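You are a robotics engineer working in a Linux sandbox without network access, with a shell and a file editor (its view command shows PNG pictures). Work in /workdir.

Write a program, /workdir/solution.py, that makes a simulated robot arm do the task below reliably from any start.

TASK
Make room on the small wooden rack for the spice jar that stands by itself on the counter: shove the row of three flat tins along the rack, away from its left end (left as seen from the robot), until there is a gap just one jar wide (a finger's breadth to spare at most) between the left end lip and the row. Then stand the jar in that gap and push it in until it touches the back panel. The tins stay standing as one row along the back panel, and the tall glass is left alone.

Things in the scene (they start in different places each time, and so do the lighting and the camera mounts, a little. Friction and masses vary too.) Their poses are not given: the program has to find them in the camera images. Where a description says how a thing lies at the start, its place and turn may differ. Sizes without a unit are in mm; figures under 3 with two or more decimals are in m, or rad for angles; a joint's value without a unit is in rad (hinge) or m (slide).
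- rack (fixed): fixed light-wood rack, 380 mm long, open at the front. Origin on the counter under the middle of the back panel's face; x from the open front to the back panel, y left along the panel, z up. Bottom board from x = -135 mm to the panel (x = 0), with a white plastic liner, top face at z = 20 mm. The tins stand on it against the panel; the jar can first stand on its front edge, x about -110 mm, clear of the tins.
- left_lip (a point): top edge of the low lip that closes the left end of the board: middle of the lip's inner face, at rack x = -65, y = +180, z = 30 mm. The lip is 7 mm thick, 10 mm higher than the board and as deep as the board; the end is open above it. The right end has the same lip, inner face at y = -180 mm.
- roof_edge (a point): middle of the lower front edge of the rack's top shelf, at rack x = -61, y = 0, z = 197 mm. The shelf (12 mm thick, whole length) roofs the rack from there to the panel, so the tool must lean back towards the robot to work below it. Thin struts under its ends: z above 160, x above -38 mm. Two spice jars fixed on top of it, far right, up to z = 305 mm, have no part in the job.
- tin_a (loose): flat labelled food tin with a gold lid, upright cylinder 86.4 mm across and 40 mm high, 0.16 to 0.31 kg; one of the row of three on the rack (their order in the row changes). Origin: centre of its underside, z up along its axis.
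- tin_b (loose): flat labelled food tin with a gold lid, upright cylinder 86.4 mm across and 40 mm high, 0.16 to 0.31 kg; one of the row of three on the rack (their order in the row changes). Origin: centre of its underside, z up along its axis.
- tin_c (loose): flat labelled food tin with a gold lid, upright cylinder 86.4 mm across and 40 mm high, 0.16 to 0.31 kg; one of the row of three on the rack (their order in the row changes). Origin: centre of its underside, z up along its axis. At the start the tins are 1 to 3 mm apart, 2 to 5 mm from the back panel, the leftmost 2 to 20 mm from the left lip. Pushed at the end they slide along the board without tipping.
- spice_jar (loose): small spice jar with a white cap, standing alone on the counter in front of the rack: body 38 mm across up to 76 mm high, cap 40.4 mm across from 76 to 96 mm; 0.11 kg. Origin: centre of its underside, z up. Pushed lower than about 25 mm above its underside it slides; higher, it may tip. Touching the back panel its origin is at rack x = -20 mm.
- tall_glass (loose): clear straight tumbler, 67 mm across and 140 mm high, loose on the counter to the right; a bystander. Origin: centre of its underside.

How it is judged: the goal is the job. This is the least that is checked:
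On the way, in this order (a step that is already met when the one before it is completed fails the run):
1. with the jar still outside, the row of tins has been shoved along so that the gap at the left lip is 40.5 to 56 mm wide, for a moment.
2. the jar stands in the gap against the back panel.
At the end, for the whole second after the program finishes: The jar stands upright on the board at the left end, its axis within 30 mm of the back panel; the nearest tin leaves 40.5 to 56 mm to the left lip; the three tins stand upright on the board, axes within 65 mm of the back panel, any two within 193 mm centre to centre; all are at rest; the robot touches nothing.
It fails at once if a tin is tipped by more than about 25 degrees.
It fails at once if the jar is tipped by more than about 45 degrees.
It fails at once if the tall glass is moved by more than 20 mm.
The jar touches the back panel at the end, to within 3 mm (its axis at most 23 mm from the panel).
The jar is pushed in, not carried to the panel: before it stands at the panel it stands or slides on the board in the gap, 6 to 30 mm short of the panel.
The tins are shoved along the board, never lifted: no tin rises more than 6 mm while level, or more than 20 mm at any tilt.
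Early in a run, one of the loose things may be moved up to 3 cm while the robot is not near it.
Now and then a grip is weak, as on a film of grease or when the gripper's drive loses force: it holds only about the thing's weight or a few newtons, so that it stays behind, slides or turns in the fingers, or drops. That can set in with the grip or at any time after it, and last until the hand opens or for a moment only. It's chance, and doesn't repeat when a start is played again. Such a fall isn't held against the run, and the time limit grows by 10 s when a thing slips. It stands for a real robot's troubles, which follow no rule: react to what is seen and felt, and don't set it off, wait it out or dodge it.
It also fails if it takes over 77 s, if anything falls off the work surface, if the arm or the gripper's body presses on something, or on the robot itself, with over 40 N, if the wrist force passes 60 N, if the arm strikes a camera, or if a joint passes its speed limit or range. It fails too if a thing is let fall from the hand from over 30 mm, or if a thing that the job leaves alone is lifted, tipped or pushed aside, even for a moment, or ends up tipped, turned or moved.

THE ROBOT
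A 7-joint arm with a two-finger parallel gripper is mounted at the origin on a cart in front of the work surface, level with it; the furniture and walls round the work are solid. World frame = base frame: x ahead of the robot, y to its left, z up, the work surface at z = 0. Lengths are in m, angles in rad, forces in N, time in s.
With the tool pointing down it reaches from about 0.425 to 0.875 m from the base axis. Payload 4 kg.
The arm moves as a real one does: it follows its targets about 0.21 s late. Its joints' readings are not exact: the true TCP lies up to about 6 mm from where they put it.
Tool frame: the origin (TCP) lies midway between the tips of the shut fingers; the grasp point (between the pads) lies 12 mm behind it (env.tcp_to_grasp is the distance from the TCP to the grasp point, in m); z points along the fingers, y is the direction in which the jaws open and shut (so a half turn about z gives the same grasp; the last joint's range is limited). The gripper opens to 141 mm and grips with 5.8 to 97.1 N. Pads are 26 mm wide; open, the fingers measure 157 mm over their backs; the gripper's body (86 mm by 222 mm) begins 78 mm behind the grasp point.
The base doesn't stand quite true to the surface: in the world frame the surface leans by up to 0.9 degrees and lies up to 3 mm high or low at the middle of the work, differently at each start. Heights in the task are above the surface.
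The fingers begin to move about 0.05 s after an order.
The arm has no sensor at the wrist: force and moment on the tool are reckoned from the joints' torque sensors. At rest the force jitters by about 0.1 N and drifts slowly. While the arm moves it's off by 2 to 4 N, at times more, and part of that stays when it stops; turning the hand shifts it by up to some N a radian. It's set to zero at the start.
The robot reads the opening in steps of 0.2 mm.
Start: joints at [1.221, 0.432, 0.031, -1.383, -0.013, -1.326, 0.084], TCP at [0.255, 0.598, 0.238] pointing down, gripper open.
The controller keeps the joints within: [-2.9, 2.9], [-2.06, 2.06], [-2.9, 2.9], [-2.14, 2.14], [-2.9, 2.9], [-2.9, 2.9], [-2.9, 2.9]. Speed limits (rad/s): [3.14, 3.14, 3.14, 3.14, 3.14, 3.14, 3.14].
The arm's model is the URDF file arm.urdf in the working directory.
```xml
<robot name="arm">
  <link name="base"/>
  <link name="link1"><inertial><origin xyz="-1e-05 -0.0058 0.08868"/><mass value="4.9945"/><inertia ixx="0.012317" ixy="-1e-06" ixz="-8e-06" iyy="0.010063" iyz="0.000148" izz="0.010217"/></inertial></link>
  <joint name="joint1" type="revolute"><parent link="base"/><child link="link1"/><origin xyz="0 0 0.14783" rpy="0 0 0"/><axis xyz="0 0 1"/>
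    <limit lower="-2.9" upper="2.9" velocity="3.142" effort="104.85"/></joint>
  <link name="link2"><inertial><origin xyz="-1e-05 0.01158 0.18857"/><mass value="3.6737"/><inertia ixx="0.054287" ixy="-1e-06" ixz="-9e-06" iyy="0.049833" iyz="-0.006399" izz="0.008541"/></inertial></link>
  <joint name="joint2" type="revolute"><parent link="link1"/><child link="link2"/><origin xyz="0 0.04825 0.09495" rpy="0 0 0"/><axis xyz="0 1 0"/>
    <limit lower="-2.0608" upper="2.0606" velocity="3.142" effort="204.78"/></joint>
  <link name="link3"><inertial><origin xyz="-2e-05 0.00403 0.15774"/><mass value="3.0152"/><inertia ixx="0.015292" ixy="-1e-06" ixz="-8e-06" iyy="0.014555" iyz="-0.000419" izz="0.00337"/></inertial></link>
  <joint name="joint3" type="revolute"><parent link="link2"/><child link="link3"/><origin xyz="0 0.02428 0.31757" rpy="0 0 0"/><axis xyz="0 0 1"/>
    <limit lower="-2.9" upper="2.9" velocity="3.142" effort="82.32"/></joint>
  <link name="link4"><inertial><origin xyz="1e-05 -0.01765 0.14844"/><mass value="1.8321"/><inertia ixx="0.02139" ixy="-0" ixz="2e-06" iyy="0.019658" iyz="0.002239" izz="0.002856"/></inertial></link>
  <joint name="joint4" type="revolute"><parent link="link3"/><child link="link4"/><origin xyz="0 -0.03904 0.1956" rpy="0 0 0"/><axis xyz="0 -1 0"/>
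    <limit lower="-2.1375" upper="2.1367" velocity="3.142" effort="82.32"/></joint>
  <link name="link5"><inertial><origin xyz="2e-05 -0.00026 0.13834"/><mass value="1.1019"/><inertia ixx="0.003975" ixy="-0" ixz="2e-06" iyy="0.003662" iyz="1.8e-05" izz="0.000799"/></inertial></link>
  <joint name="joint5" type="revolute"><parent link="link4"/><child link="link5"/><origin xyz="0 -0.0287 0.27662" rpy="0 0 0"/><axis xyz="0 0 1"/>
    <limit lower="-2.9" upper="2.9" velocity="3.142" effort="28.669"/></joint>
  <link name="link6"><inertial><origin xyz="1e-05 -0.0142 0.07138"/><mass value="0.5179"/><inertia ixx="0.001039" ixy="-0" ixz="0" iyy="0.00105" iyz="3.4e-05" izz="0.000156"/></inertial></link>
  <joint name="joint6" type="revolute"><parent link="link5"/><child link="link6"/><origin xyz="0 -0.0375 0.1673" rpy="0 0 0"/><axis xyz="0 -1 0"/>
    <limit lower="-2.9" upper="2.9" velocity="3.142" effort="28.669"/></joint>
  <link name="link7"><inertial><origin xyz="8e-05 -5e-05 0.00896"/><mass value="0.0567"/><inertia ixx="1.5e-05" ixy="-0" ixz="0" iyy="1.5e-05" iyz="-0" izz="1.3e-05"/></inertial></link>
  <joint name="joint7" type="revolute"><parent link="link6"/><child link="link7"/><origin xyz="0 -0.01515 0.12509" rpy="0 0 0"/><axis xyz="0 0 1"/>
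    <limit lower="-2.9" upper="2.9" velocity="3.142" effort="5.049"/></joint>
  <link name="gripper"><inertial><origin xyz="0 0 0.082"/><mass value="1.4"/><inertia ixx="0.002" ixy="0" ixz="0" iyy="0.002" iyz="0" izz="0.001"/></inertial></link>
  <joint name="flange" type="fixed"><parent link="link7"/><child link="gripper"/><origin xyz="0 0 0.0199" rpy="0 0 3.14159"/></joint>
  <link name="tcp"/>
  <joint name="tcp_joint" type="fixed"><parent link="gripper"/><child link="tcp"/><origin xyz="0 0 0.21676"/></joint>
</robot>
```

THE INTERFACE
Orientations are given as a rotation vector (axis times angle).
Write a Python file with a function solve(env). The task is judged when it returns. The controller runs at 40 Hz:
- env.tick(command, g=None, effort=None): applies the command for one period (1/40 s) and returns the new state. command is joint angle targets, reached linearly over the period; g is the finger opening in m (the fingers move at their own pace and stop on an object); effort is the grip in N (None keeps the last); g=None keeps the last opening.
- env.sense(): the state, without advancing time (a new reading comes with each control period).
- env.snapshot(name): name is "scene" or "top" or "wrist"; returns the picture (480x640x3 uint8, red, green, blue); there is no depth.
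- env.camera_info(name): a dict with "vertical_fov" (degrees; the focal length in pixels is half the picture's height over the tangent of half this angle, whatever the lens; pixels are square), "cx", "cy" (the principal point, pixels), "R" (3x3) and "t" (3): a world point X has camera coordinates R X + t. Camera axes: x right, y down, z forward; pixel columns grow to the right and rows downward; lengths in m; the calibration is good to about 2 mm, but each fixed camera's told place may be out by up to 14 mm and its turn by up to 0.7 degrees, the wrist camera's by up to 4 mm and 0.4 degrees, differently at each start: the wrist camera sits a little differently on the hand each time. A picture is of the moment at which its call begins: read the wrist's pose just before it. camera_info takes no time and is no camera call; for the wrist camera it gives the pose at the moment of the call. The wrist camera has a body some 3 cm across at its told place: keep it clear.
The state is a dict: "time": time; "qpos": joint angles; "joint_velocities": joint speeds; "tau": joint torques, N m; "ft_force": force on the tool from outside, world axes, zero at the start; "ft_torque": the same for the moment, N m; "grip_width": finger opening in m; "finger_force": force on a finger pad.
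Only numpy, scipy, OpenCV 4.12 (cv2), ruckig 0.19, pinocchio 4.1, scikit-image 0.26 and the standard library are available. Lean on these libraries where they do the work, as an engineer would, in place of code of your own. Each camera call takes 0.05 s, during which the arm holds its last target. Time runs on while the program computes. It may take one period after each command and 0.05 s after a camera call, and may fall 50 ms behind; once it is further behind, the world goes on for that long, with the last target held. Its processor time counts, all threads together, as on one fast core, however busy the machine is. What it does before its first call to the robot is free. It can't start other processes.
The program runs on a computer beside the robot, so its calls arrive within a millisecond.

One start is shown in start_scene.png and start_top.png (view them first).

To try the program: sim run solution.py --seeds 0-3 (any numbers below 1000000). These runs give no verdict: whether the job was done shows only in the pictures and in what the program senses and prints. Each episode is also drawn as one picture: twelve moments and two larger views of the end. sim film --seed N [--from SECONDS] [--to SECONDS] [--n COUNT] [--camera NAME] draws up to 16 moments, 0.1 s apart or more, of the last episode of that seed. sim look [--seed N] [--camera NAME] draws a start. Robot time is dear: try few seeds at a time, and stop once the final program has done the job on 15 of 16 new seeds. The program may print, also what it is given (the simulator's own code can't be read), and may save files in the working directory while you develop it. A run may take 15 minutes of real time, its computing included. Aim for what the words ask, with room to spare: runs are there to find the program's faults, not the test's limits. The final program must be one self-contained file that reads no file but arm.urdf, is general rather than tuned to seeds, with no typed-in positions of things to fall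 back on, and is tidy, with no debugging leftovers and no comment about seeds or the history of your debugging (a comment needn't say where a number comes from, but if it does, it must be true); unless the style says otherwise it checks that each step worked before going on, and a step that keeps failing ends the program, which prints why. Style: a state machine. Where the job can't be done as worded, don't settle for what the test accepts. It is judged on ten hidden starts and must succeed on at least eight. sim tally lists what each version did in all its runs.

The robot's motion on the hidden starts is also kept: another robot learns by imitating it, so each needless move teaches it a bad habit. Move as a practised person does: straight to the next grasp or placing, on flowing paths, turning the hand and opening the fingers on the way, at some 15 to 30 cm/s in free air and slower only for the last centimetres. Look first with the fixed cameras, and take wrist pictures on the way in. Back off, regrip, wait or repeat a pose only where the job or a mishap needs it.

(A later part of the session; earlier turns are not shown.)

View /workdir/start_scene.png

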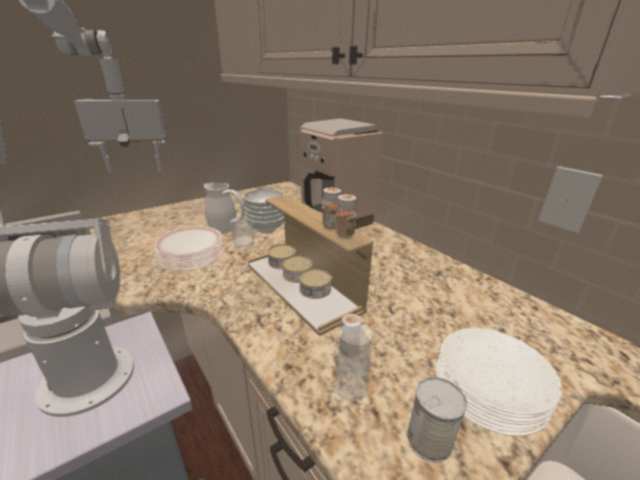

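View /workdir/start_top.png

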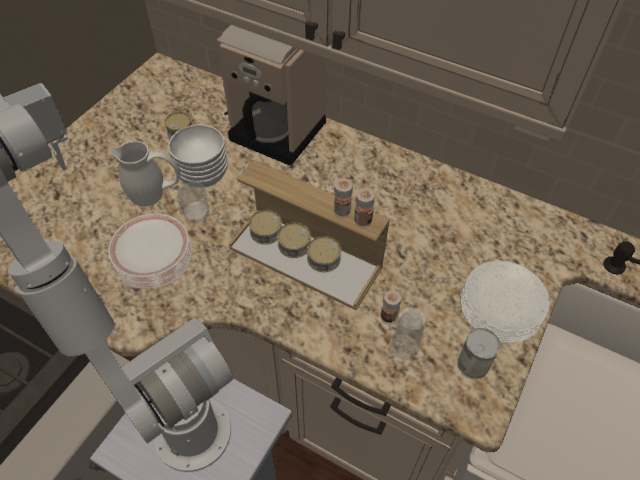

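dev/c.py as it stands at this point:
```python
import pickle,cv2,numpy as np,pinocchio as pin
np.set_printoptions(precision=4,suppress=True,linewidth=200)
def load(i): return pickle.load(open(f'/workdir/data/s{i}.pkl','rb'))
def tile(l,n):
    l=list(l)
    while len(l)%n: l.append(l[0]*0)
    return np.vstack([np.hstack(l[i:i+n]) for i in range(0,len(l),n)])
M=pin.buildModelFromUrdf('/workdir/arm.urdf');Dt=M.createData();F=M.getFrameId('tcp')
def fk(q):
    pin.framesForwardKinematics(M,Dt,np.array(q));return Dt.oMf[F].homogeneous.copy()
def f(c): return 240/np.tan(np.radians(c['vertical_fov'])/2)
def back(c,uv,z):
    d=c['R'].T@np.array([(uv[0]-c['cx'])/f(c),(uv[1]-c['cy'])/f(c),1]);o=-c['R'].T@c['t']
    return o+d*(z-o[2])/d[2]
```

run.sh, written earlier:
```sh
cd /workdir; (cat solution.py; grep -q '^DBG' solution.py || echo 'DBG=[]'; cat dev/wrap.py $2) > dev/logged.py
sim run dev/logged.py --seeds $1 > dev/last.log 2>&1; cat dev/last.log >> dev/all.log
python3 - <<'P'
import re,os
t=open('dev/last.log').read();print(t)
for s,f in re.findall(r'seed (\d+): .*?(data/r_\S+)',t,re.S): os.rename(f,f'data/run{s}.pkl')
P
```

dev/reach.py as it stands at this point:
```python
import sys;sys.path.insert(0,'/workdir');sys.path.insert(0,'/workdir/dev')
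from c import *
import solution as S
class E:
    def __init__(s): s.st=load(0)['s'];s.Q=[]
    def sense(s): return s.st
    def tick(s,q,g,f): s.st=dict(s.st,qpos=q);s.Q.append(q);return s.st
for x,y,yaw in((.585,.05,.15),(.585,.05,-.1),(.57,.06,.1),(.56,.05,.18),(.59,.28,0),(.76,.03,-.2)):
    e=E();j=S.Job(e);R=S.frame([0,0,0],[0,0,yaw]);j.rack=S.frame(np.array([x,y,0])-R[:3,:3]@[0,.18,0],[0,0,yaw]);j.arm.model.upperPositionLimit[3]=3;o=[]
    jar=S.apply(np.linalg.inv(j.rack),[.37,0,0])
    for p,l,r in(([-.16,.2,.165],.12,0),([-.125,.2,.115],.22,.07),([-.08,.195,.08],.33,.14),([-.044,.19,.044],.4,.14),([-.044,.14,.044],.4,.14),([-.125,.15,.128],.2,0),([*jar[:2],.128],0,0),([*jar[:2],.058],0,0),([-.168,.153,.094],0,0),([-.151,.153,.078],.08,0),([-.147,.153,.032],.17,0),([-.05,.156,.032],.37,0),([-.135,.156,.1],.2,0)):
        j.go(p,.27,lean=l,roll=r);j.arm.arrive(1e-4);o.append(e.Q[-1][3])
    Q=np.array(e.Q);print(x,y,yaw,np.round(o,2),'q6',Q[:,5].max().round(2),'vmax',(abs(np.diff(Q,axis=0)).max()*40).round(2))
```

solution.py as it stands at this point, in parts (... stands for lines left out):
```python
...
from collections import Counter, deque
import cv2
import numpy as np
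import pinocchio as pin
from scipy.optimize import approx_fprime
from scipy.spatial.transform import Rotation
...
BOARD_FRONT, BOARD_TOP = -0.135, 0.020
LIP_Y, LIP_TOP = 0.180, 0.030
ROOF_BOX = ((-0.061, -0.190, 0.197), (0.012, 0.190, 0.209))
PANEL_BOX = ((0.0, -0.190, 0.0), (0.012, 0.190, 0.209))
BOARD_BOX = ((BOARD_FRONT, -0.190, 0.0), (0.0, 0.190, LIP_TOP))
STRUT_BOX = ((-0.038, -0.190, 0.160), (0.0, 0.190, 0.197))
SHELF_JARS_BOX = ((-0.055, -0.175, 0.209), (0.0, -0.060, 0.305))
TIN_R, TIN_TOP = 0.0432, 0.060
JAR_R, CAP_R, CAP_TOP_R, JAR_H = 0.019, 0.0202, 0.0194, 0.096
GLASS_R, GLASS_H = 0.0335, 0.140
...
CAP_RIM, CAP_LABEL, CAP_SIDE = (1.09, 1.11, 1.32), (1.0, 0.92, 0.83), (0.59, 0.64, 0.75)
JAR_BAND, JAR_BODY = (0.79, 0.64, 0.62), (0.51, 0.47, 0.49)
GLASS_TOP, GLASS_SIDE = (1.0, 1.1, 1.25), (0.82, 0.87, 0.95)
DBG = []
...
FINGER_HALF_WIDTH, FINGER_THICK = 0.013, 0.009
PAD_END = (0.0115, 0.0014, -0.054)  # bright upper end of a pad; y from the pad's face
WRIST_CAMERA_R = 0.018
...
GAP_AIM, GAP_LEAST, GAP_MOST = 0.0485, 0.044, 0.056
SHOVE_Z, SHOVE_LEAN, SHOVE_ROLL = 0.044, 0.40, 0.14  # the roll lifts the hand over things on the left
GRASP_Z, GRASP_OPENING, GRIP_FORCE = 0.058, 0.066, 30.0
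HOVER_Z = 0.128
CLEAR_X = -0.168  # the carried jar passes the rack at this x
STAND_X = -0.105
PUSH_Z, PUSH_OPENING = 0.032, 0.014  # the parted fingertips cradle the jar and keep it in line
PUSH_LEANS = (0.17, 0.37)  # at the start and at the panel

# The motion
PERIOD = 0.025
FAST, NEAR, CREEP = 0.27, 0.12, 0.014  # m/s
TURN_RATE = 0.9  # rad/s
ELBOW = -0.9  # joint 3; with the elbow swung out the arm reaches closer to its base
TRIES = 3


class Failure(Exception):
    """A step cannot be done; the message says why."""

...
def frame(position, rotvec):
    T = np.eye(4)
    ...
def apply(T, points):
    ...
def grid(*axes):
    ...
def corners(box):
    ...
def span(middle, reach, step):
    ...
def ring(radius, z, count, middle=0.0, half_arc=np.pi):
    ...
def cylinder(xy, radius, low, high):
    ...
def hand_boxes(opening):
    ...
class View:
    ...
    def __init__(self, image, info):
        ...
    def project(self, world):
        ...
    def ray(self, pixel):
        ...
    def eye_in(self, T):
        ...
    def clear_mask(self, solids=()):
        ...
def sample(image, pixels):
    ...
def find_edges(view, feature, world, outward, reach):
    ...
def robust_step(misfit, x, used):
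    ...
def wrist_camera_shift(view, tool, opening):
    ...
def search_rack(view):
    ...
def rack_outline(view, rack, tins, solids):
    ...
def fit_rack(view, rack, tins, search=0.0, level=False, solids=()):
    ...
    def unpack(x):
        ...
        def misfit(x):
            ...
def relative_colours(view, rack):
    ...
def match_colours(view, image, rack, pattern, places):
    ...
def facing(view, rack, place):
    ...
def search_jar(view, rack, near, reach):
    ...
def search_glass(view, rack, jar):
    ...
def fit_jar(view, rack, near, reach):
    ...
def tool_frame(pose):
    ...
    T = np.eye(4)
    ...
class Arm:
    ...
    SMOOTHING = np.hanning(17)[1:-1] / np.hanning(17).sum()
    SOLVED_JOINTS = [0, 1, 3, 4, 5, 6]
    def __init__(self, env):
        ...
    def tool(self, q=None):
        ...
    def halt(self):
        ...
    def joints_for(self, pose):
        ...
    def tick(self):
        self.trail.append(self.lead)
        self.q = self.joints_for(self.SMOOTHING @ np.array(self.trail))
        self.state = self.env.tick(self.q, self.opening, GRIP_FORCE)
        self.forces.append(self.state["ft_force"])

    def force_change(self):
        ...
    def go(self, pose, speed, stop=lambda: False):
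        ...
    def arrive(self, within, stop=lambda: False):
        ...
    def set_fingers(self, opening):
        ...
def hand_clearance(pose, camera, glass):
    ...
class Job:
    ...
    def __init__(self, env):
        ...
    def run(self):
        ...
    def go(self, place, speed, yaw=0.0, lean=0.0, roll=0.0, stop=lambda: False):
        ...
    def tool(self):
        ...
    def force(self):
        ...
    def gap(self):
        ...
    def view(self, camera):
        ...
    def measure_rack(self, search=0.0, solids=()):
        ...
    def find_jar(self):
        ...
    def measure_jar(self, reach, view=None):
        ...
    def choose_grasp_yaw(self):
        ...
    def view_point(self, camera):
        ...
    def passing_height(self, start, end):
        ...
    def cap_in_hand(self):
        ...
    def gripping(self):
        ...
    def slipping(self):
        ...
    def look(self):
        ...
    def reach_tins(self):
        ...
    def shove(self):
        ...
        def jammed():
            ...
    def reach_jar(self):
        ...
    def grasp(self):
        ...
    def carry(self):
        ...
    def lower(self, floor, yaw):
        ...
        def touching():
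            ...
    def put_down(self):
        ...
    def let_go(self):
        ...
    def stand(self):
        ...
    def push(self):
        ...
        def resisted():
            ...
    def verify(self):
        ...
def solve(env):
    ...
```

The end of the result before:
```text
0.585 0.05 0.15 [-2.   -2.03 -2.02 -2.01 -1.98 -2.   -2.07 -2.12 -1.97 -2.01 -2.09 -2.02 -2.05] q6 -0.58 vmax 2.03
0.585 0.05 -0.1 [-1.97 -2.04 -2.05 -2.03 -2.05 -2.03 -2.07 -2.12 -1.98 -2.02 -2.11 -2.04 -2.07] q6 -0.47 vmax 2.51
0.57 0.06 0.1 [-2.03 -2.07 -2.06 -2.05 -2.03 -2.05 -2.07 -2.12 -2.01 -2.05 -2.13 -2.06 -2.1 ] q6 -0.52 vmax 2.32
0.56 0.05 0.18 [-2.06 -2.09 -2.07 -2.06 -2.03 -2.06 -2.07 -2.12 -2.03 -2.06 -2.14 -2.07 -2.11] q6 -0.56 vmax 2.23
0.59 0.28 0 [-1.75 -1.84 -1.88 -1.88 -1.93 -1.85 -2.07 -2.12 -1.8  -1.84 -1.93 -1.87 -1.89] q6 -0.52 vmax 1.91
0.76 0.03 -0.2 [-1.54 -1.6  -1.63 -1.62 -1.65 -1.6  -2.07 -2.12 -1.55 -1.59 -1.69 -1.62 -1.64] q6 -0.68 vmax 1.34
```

```bash
cd /workdir; sed -i 's/^ELBOW = -0.9 /ELBOW = -1.0 /; s/PUSH_LEANS = (0.17, 0.37)/PUSH_LEANS = (0.13, 0.37)/' dev/head.py; cat dev/head.py dev/mid.py dev/tail.py > solution.py
sed -i 's/.032\],.17,0/.032],.13,0/; s/(abs(np.diff(Q,axis=0)).max()\*40).round(2))/(abs(np.diff(Q,axis=0)).max(0)*40).round(2),abs(np.diff(Q,axis=0)).argmax(0),Q[:,1].min())/' dev/reach.py; python3 dev/reach.py
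```

```text
0.585 0.05 0.15 [-1.98 -2.01 -2.01 -2.   -1.97 -1.99 -2.05 -2.1  -1.95 -1.99 -2.04 -2.01 -2.03] q6 -0.66 vmax [0.69 0.73 0.48 0.55 1.85 0.53 1.92] [204 257  81  12 203 109 203] 0.136996095282231
0.585 0.05 -0.1 [-1.96 -2.02 -2.03 -2.02 -2.03 -2.01 -2.05 -2.1  -1.97 -2.01 -2.06 -2.02 -2.06] q6 -0.55 vmax [0.72 0.73 0.5  0.53 2.17 0.75 2.34] [194 251  49  12 194 105 194] 0.18522688543026242
0.57 0.06 0.1 [-2.02 -2.05 -2.05 -2.04 -2.02 -2.03 -2.05 -2.1  -1.99 -2.03 -2.08 -2.05 -2.08] q6 -0.6 vmax [0.76 0.73 0.49 0.56 2.06 0.65 2.2 ] [200 251  77  12 199 107 200] 0.12691725036643287
0.56 0.05 0.18 [-2.04 -2.07 -2.06 -2.05 -2.02 -2.04 -2.05 -2.1  -2.01 -2.04 -2.1  -2.06 -2.09] q6 -0.64 vmax [0.78 0.76 0.48 0.57 2.02 0.64 2.15] [204 200  81  12 204 229 204] 0.08055029547530344
0.59 0.28 0 [-1.74 -1.82 -1.87 -1.86 -1.92 -1.83 -2.05 -2.1  -1.79 -1.83 -1.88 -1.86 -1.87] q6 -0.59 vmax [0.57 0.73 0.78 0.43 1.74 0.78 1.81] [272 248  51  11 164  76 164] 0.3050593895284875
0.76 0.03 -0.2 [-1.52 -1.59 -1.62 -1.61 -1.64 -1.58 -2.05 -2.1  -1.54 -1.58 -1.64 -1.61 -1.63] q6 -0.74 vmax [0.35 0.73 0.44 0.7  1.3  0.61 1.21] [ 93 288  67 334 205 117 205] 0.3051294065410726
```

```bash
cd /workdir; python3 - <<'E'
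s=open('dev/tail.py').read()
s=s.replace('''        self.q = self.joints_for(self.SMOOTHING @ np.array(self.trail))
        self.state = self.env.tick(self.q, self.opening, GRIP_FORCE)
''','''        q = self.joints_for(self.SMOOTHING @ np.array(self.trail))
        periods = 1 + int(np.abs(q - self.q).max() / (JOINT_SPEED * PERIOD))
        for self.q in np.linspace(self.q, q, periods + 1)[1:]:
            self.state = self.env.tick(self.q, self.opening, GRIP_FORCE)
''')
open('dev/tail.py','w').write(s)
E
sed -i 's|^TURN_RATE = 0.9  # rad/s|TURN_RATE, JOINT_SPEED = 0.9, 2.6  # rad/s|' dev/head.py; cat dev/head.py dev/mid.py dev/tail.py > solution.py; bash dev/run.sh 0-1
```

```text
seed 0: ran (13.32 s, 0.28 s of it while the program computed)
  peaks (forces smoothed over 0.04 s; joint_speed as a share of its limit): {'wrist_N': 6.06, 'joint_speed': 0.34}
  printed:
    3.4 reach_tins gap 1.4 [-48.6 135.4 -48.   48.8 -47.1 -44.5] rack [664.   46.5   7.8] 
    7.1 shove gap 43.9 [-48.9  92.9 -47.3   8.8 -47.1 -83.2] rack [665.8  45.3   7.9] 0.14 0.086
    9.4 shove gap 44.9 [-50.1  91.9 -46.3   7.7 -47.1 -83.2] rack [664.7  45.7   6.5] 0.14 0.085
    10.6 reach_jar jar [-219.5  -68.2   -5.4] held None glass [-265.5 -210.5    0. ] 0.0 0.27 34
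    12.0 grasp jar [-219.4  -68.    -4.3] held [  0.   0. -38.] 0.13 61 0.55 20
    12.0 let_go jar [-219.4  -68.    -4.3] held [  0.   0. -38.] 
    Stopped: let go
    data/r_218781951_1765.pkl
seed 1: ran (10.75 s)
  peaks (forces smoothed over 0.04 s; joint_speed as a share of its limit): {'wrist_N': 5.91, 'joint_speed': 0.41}
  printed:
    3.3 reach_tins gap 12.2 [-47.3 124.6 -46.7  35.1 -49.3 -53.8] rack [582.   42.4  -2.2] 
    6.9 shove gap 48.1 [-45.1  88.7 -45.    2.8 -49.3 -83.1] rack [581.5  42.7  -1.8] 0.14 0.14
    8.0 reach_jar jar [-162.6  -64.5    6. ] held None glass [-241.  -137.5    0. ] 0.0 0.34 38
    9.4 grasp jar [-163.5  -64.6    3.4] held [  0.   0. -38.] 0.12 60 0.5 18
    9.4 let_go jar [-163.5  -64.6    3.4] held [  0.   0. -38.] 
    Stopped: let go
    data/r_218776597_1766.pkl
seed 0 drawn, picture: /workdir/pics/film_22_0.png
seed 1 drawn, picture: /workdir/pics/film_22_1.png
2 run
```

```bash
cd /workdir; cat > dev/show.py <<'E'
import sys;sys.path.insert(0,'/workdir');sys.path.insert(0,'/workdir/dev')
from c import *
from solution import *
def mk(p):
    v=View(p['im'],p['c']);T=fk(p['s']['qpos'])
    if p['n']=='wrist': v.eye+=T[:3,:3]@p['sh'];v.blockers=[apply(T,corners(b)) for b in hand_boxes(p['s']['grip_width'])]
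    return v
def get(s): return pickle.load(open(f'/workdir/data/run{s}.pkl','rb'))
def trace(s,states,every=3):
    tr,pics,rack=get(s);Ri=np.linalg.inv(rack);np.set_printoptions(precision=1)
    for c,g,r,st in tr[::every]:
        if st in states: print(f"{r['time']:.2f}",st,(Ri@fk(c))[:3,3]*1e3,(Ri@fk(r['qpos']))[:3,3]*1e3,r['ft_force']@rack[:3,:3],round(r['grip_width']*1e3,1),round(r['finger_force'],1))
if __name__=='__main__':
    out=[]
    for s in sys.argv[1].split(','):
        tr,pics,rack=get(s)
        for p in pics[2:]:
            if p['n']!='wrist' or len(sys.argv)>2 and p['st'] not in sys.argv[2].split(','): continue
            v=mk(p);o=p['im'][...,::-1].copy();m=v.clear_mask([apply(p['rack'],corners(ROOF_BOX))])
            cv2.drawContours(o,cv2.findContours(m,cv2.RETR_LIST,cv2.CHAIN_APPROX_NONE)[0],-1,(0,255,0),1)
            cv2.putText(o,f"{s} {p['st']} {p['s']['time']:.2f}",(10,460),0,.8,(255,255,255),2);out.append(o)
    cv2.imwrite('/workdir/pics/a.png',tile(out,3 if len(out)<13 else 4))
E
python3 dev/show.py 0; cd dev; python3 -c "
from show import *
trace(0,['shove','grasp'])"
```

View /workdir/pics/a.png

```text
3.43 shove [-93.1 200.6  88.7] [-106.3  205.8  104. ] [ 6.7 -6.3  1.1] 0.4 0.0
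3.51 shove [-87.4 200.   82.1] [-101.9  206.    98.1] [ 5.9 -5.2  2.1] 0.4 0.0
3.58 shove [-81.4 199.7  75.8] [-96.9 205.4  92.9] [ 5.9 -5.6  2.2] 0.4 0.0
3.66 shove [-75.1 199.6  69.9] [-91.9 205.1  87.1] [ 6.3 -6.2  1.5] 0.4 0.0
3.73 shove [-68.5 199.8  64.2] [-86.4 204.7  81.2] [ 6.4 -5.8  1.4] 0.4 0.0
3.81 shove [-61.9 200.   58.5] [-80.3 204.5  75.3] [ 6.5 -6.5  1.9] 0.4 0.0
3.88 shove [-55.5 200.2  53. ] [-74.  204.5  69.6] [ 6.7 -6.5  2.3] 0.4 0.0
3.96 shove [-50.3 200.4  48.6] [-67.5 204.7  63.9] [ 6.2 -5.9  2.8] 0.4 0.0
4.03 shove [-47.4 200.5  46.1] [-61.8 204.5  58.2] [ 6.1 -5.2  2.8] 0.4 0.0
4.11 shove [-46.5 200.5  45.4] [-57.2 204.2  53.2] [ 6.6 -5.4  2.6] 0.4 0.0
4.18 shove [-46.4 200.4  45.3] [-53.6 203.6  49.5] [ 6.7 -5.2  2.5] 0.4 0.0
4.26 shove [-46.4 199.6  45.3] [-51.2 202.8  47.2] [ 7.3 -5.4  2.7] 0.4 0.0
4.33 shove [-46.4 197.5  45.3] [-49.6 201.7  46.1] [ 6.7 -5.3  2.3] 0.4 0.0
4.41 shove [-46.4 194.3  45.3] [-48.5 200.5  45.6] [ 6.4 -5.3  2. ] 0.4 0.0
4.48 shove [-46.4 190.6  45.3] [-47.6 198.8  45.5] [ 6.6 -5.2  2.4] 0.4 0.0
4.56 shove [-46.4 186.9  45.3] [-46.5 196.3  45.8] [ 6.8 -5.3  2.6] 0.4 0.0
4.63 shove [-46.4 183.1  45.3] [-45.3 193.2  45.9] [ 6.4 -5.5  2.7] 0.4 0.0
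4.71 shove [-46.4 179.4  45.3] [-44.6 189.5  45.7] [ 6.6 -5.5  3.1] 0.4 0.0
4.78 shove [-46.4 175.7  45.3] [-44.8 185.7  45. ] [ 6.4 -4.2  4.6] 0.4 1.0
4.86 shove [-46.4 172.   45.3] [-44.7 183.3  44.9] [ 6.6 -2.3  7.3] 0.4 2.0
4.93 shove [-46.4 168.3  45.3] [-45.1 180.   44.9] [ 6.6 -1.3  6.9] 0.4 2.3
5.01 shove [-46.4 164.5  45.3] [-45.6 175.9  44.9] [ 6.2 -2.1  6.3] 0.4 2.2
5.08 shove [-46.4 160.8  45.3] [-46.  171.6  44.9] [ 6.4 -2.4  6.2] 0.4 2.1
5.16 shove [-46.5 157.1  45.3] [-46.3 167.5  44.9] [ 5.9 -3.   5.6] 0.4 1.9
5.23 shove [-46.5 153.4  45.3] [-46.6 163.4  44.8] [ 6.2 -3.2  5.7] 0.4 1.8
5.31 shove [-46.5 149.7  45.3] [-46.7 159.4  44.8] [ 6.6 -3.2  4.7] 0.4 1.7
5.38 shove [-46.5 146.4  45.3] [-46.8 155.5  44.8] [ 6.2 -2.9  4.5] 0.4 1.5
5.46 shove [-46.5 144.4  45.3] [-46.8 151.8  44.8] [ 6.3 -3.7  4. ] 0.4 1.4
5.53 shove [-46.5 143.5  45.3] [-46.8 148.4  44.8] [ 6.6 -4.1  3.3] 0.4 1.3
5.61 shove [-46.5 143.4  45.3] [-46.8 145.9  44.8] [ 6.4 -4.   3. ] 0.4 1.1
5.68 shove [-46.5 143.4  45.3] [-46.8 144.4  44.9] [ 6.5 -4.3  2.5] 0.4 1.1
5.76 shove [-46.9 143.7  45.7] [-46.8 143.8  44.9] [ 6.6 -4.2  2.1] 0.4 1.0
5.83 shove [-48.8 144.6  47.3] [-46.9 143.5  45. ] [ 6.7 -4.2  1.5] 0.4 0.9
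5.91 shove [-53.1 146.4  51.1] [-47.3 143.4  45.4] [ 7.2 -4.7  1.3] 0.4 0.7
5.98 shove [-59.9 148.3  57.5] [-49.2 143.3  46.9] [ 7.2 -6.   2.4] 0.4 0.0
6.06 shove [-68.3 149.2  66.3] [-52.4 142.3  50. ] [ 7.3 -5.6  1.5] 0.4 0.1
6.13 shove [-77.7 149.4  76.5] [-57.2 140.9  55.3] [ 8.1 -6.8  0.9] 0.4 0.0
6.21 shove [-87.3 149.4  87. ] [-64.4 141.   62.3] [ 8.5 -6.8  2.1] 0.4 0.0
6.28 shove [-97.  149.4  97.6] [-73.8 142.6  69.9] [ 6.8 -6.5  1.1] 0.4 0.0
6.49 shove [-106.6  149.4  108.2] [-97.1 149.2  94.4] [ 6.  -2.2  2.6] 0.4 0.0
6.62 shove [-115.5  149.5  117.9] [-104.3  146.1  102.5] [ 6.7 -6.2  2.1] 0.4 0.0
6.69 shove [-121.2  149.6  124.3] [-108.7  145.4  107.2] [ 7.5 -5.4  1.1] 0.4 0.0
6.77 shove [-121.6  150.1  124.9] [-113.8  145.2  112.9] [ 6.6 -6.   1.1] 0.4 0.0
6.84 shove [-117.5  150.9  120.8] [-117.8  146.6  117.9] [ 6.4 -6.2  1.4] 0.4 0.0
6.92 shove [-111.6  152.   114.7] [-119.   148.7  120.2] [ 6.  -4.6  2. ] 0.4 0.0
6.99 shove [-105.4  153.1  108.5] [-118.2  149.6  120. ] [ 4.8 -5.5  0.7] 0.4 0.0
7.07 shove [-99.3 154.2 102.2] [-113.2  152.2  118.8] [ 5.9 -5.6  1.8] 0.4 0.0
7.14 shove [-93.2 155.3  96. ] [-107.5  154.1  115. ] [ 6.1 -4.9  2.5] 0.4 0.0
7.22 shove [-87.1 156.4  89.7] [-102.1  155.4  109.6] [ 6.5 -4.7  1.9] 0.4 0.0
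7.29 shove [-81.  157.2  83.5] [-96.4 156.6 103.7] [ 6.9 -5.7  1.6] 0.4 0.0
7.37 shove [-74.9 157.6  77.2] [-90.5 157.6  97.6] [ 7. -6.  2.] 0.4 0.0
7.44 shove [-68.9 157.6  70.8] [-84.5 158.3  91.5] [ 7.2 -6.5  1.6] 0.4 0.0
7.52 shove [-62.8 157.5  64.5] [-78.3 158.7  85.4] [ 7.7 -5.7  2.2] 0.4 0.0
7.59 shove [-56.8 157.4  58.1] [-72.  158.7  79.2] [ 7.6 -5.4  2.1] 0.4 0.0
7.67 shove [-51.2 157.3  52.2] [-65.8 158.7  72.9] [ 7.6 -5.1  2.2] 0.4 0.0
7.74 shove [-47.1 157.2  47.9] [-59.8 158.8  66.7] [ 7.6 -4.8  2.1] 0.4 0.0
7.82 shove [-45.2 157.1  45.9] [-54.5 158.8  60.9] [ 7.8 -5.3  2.1] 0.4 0.0
7.89 shove [-44.8 157.1  45.4] [-50.4 158.5  56.1] [ 7.9 -5.1  2.5] 0.4 0.0
7.97 shove [-44.8 156.8  45.4] [-47.7 157.8  52.5] [ 7.6 -5.5  2.5] 0.4 0.0
8.04 shove [-44.8 155.7  45.4] [-46.4 156.8  50. ] [ 7.2 -5.8  2.8] 0.4 0.0
8.12 shove [-44.8 153.2  45.4] [-45.3 156.7  48.5] [ 7.7 -5.2  3. ] 0.4 0.0
8.19 shove [-44.8 149.8  45.4] [-44.9 156.1  47.5] [ 7.6 -4.9  3. ] 0.4 0.0
8.27 shove [-44.8 146.4  45.4] [-44.7 153.8  46.9] [ 7.1 -5.3  3.1] 0.4 0.0
8.34 shove [-44.8 144.   45.4] [-44.3 150.7  46.5] [ 7.  -5.7  3.8] 0.4 0.0
8.42 shove [-44.8 142.8  45.4] [-44.  147.3  46.2] [ 6.7 -5.9  3.5] 0.4 0.0
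8.49 shove [-44.8 142.5  45.4] [-44.1 144.6  45.9] [ 7.1 -5.9  3.5] 0.4 0.0
8.57 shove [-44.8 142.6  45.5] [-44.  143.7  45.8] [ 6.6 -4.8  3.9] 0.4 0.5
8.64 shove [-45.6 143.   46.1] [-43.9 143.7  45.7] [ 6.6 -4.9  4.1] 0.4 0.3
8.72 shove [-48.3 144.2  48.4] [-44.  143.6  45.7] [ 7.3 -4.4  4.8] 0.4 0.8
8.79 shove [-53.5 146.2  53.1] [-44.7 143.4  45.6] [ 9.2 -4.1  5.2] 0.4 1.0
8.87 shove [-61.1 147.8  60.6] [-48.7 143.2  46.1] [ 7.  -5.   1.8] 0.4 0.2
8.94 shove [-70.3 148.5  70.4] [-53.3 142.3  49.7] [ 6.7 -6.   2.5] 0.4 0.0
9.02 shove [-80.3 148.6  81.3] [-59.  140.7  55.7] [ 6.1 -6.5  2.1] 0.4 0.0
9.09 shove [-90.4 148.6  92.4] [-67.4 139.5  63.2] [ 6.  -7.6  2.4] 0.4 0.0
9.17 shove [-100.4  148.6  103.5] [-77.  141.6  71.7] [ 6.8 -6.2  1.9] 0.4 0.0
9.35 shove [-110.2  148.6  114.3] [-96.3 148.7  92.7] [ 8.  -2.4  1.9] 0.4 0.0
10.65 grasp [-210.4  -70.3  128. ] [-204.2  -60.4  128.9] [  5.9 -10.2  -0.6] 66.1 0.0
10.72 grasp [-210.8  -70.4  127.3] [-207.1  -66.2  128.7] [ 6.8 -7.7  0.2] 66.1 0.0
10.80 grasp [-212.   -70.1  124. ] [-210.7  -68.3  128.5] [ 6.  -5.9  0.5] 66.1 0.0
10.88 grasp [-214.5  -69.5  117. ] [-210.9  -69.8  127.8] [ 7.  -6.3  0.7] 66.1 0.0
10.95 grasp [-217.3  -68.8  107.8] [-210.9  -70.1  125.7] [ 7.6 -5.8  1.1] 66.1 0.0
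11.03 grasp [-218.9  -68.4   98.5] [-211.4  -69.8  120.3] [ 7.9 -6.2  0.9] 66.1 0.0
11.15 grasp [-219.5  -68.2   89.6] [-215.7  -66.8  108. ] [ 6.5 -6.6 -0.9] 66.1 0.0
11.22 grasp [-219.5  -68.2   80.9] [-218.1  -65.1  101.3] [ 6.1 -6.3 -1.1] 66.1 0.0
11.30 grasp [-219.4  -68.2   72.4] [-218.6  -65.5   93.9] [ 6.  -6.6 -0.6] 66.1 0.0
11.38 grasp [-219.4  -68.1   64.9] [-218.9  -65.9   86. ] [ 6.1 -6.5 -0.6] 66.1 0.0
11.45 grasp [-219.4  -68.1   60.1] [-219.2  -66.5   77.9] [ 6.7 -6.3 -1.3] 66.1 0.0
11.53 grasp [-219.4  -68.1   58.3] [-219.4  -67.    70.7] [ 6.6 -5.9 -1.3] 66.1 0.0
11.60 grasp [-219.4  -68.    58. ] [-219.6  -67.4   65.2] [ 6.7 -5.8 -1. ] 66.1 0.0
11.68 grasp [-219.4  -68.    58. ] [-219.6  -67.8   61.8] [ 6.8 -6.  -0.9] 66.1 0.0
11.75 grasp [-219.4  -68.    58. ] [-219.5  -68.    59.9] [ 7.2 -6.  -0.6] 60.2 0.0
11.82 grasp [-219.4  -68.    58. ] [-219.4  -68.    59. ] [ 7.2 -5.9 -0.6] 50.6 0.0
11.90 grasp [-219.4  -68.    58. ] [-219.3  -68.1   58.6] [ 7.3 -6.4  0.3] 40.1 1.2
11.97 grasp [-219.4  -68.    58. ] [-219.3  -68.1   58.5] [ 7.2 -5.9  2.3] 39.6 30.0
```

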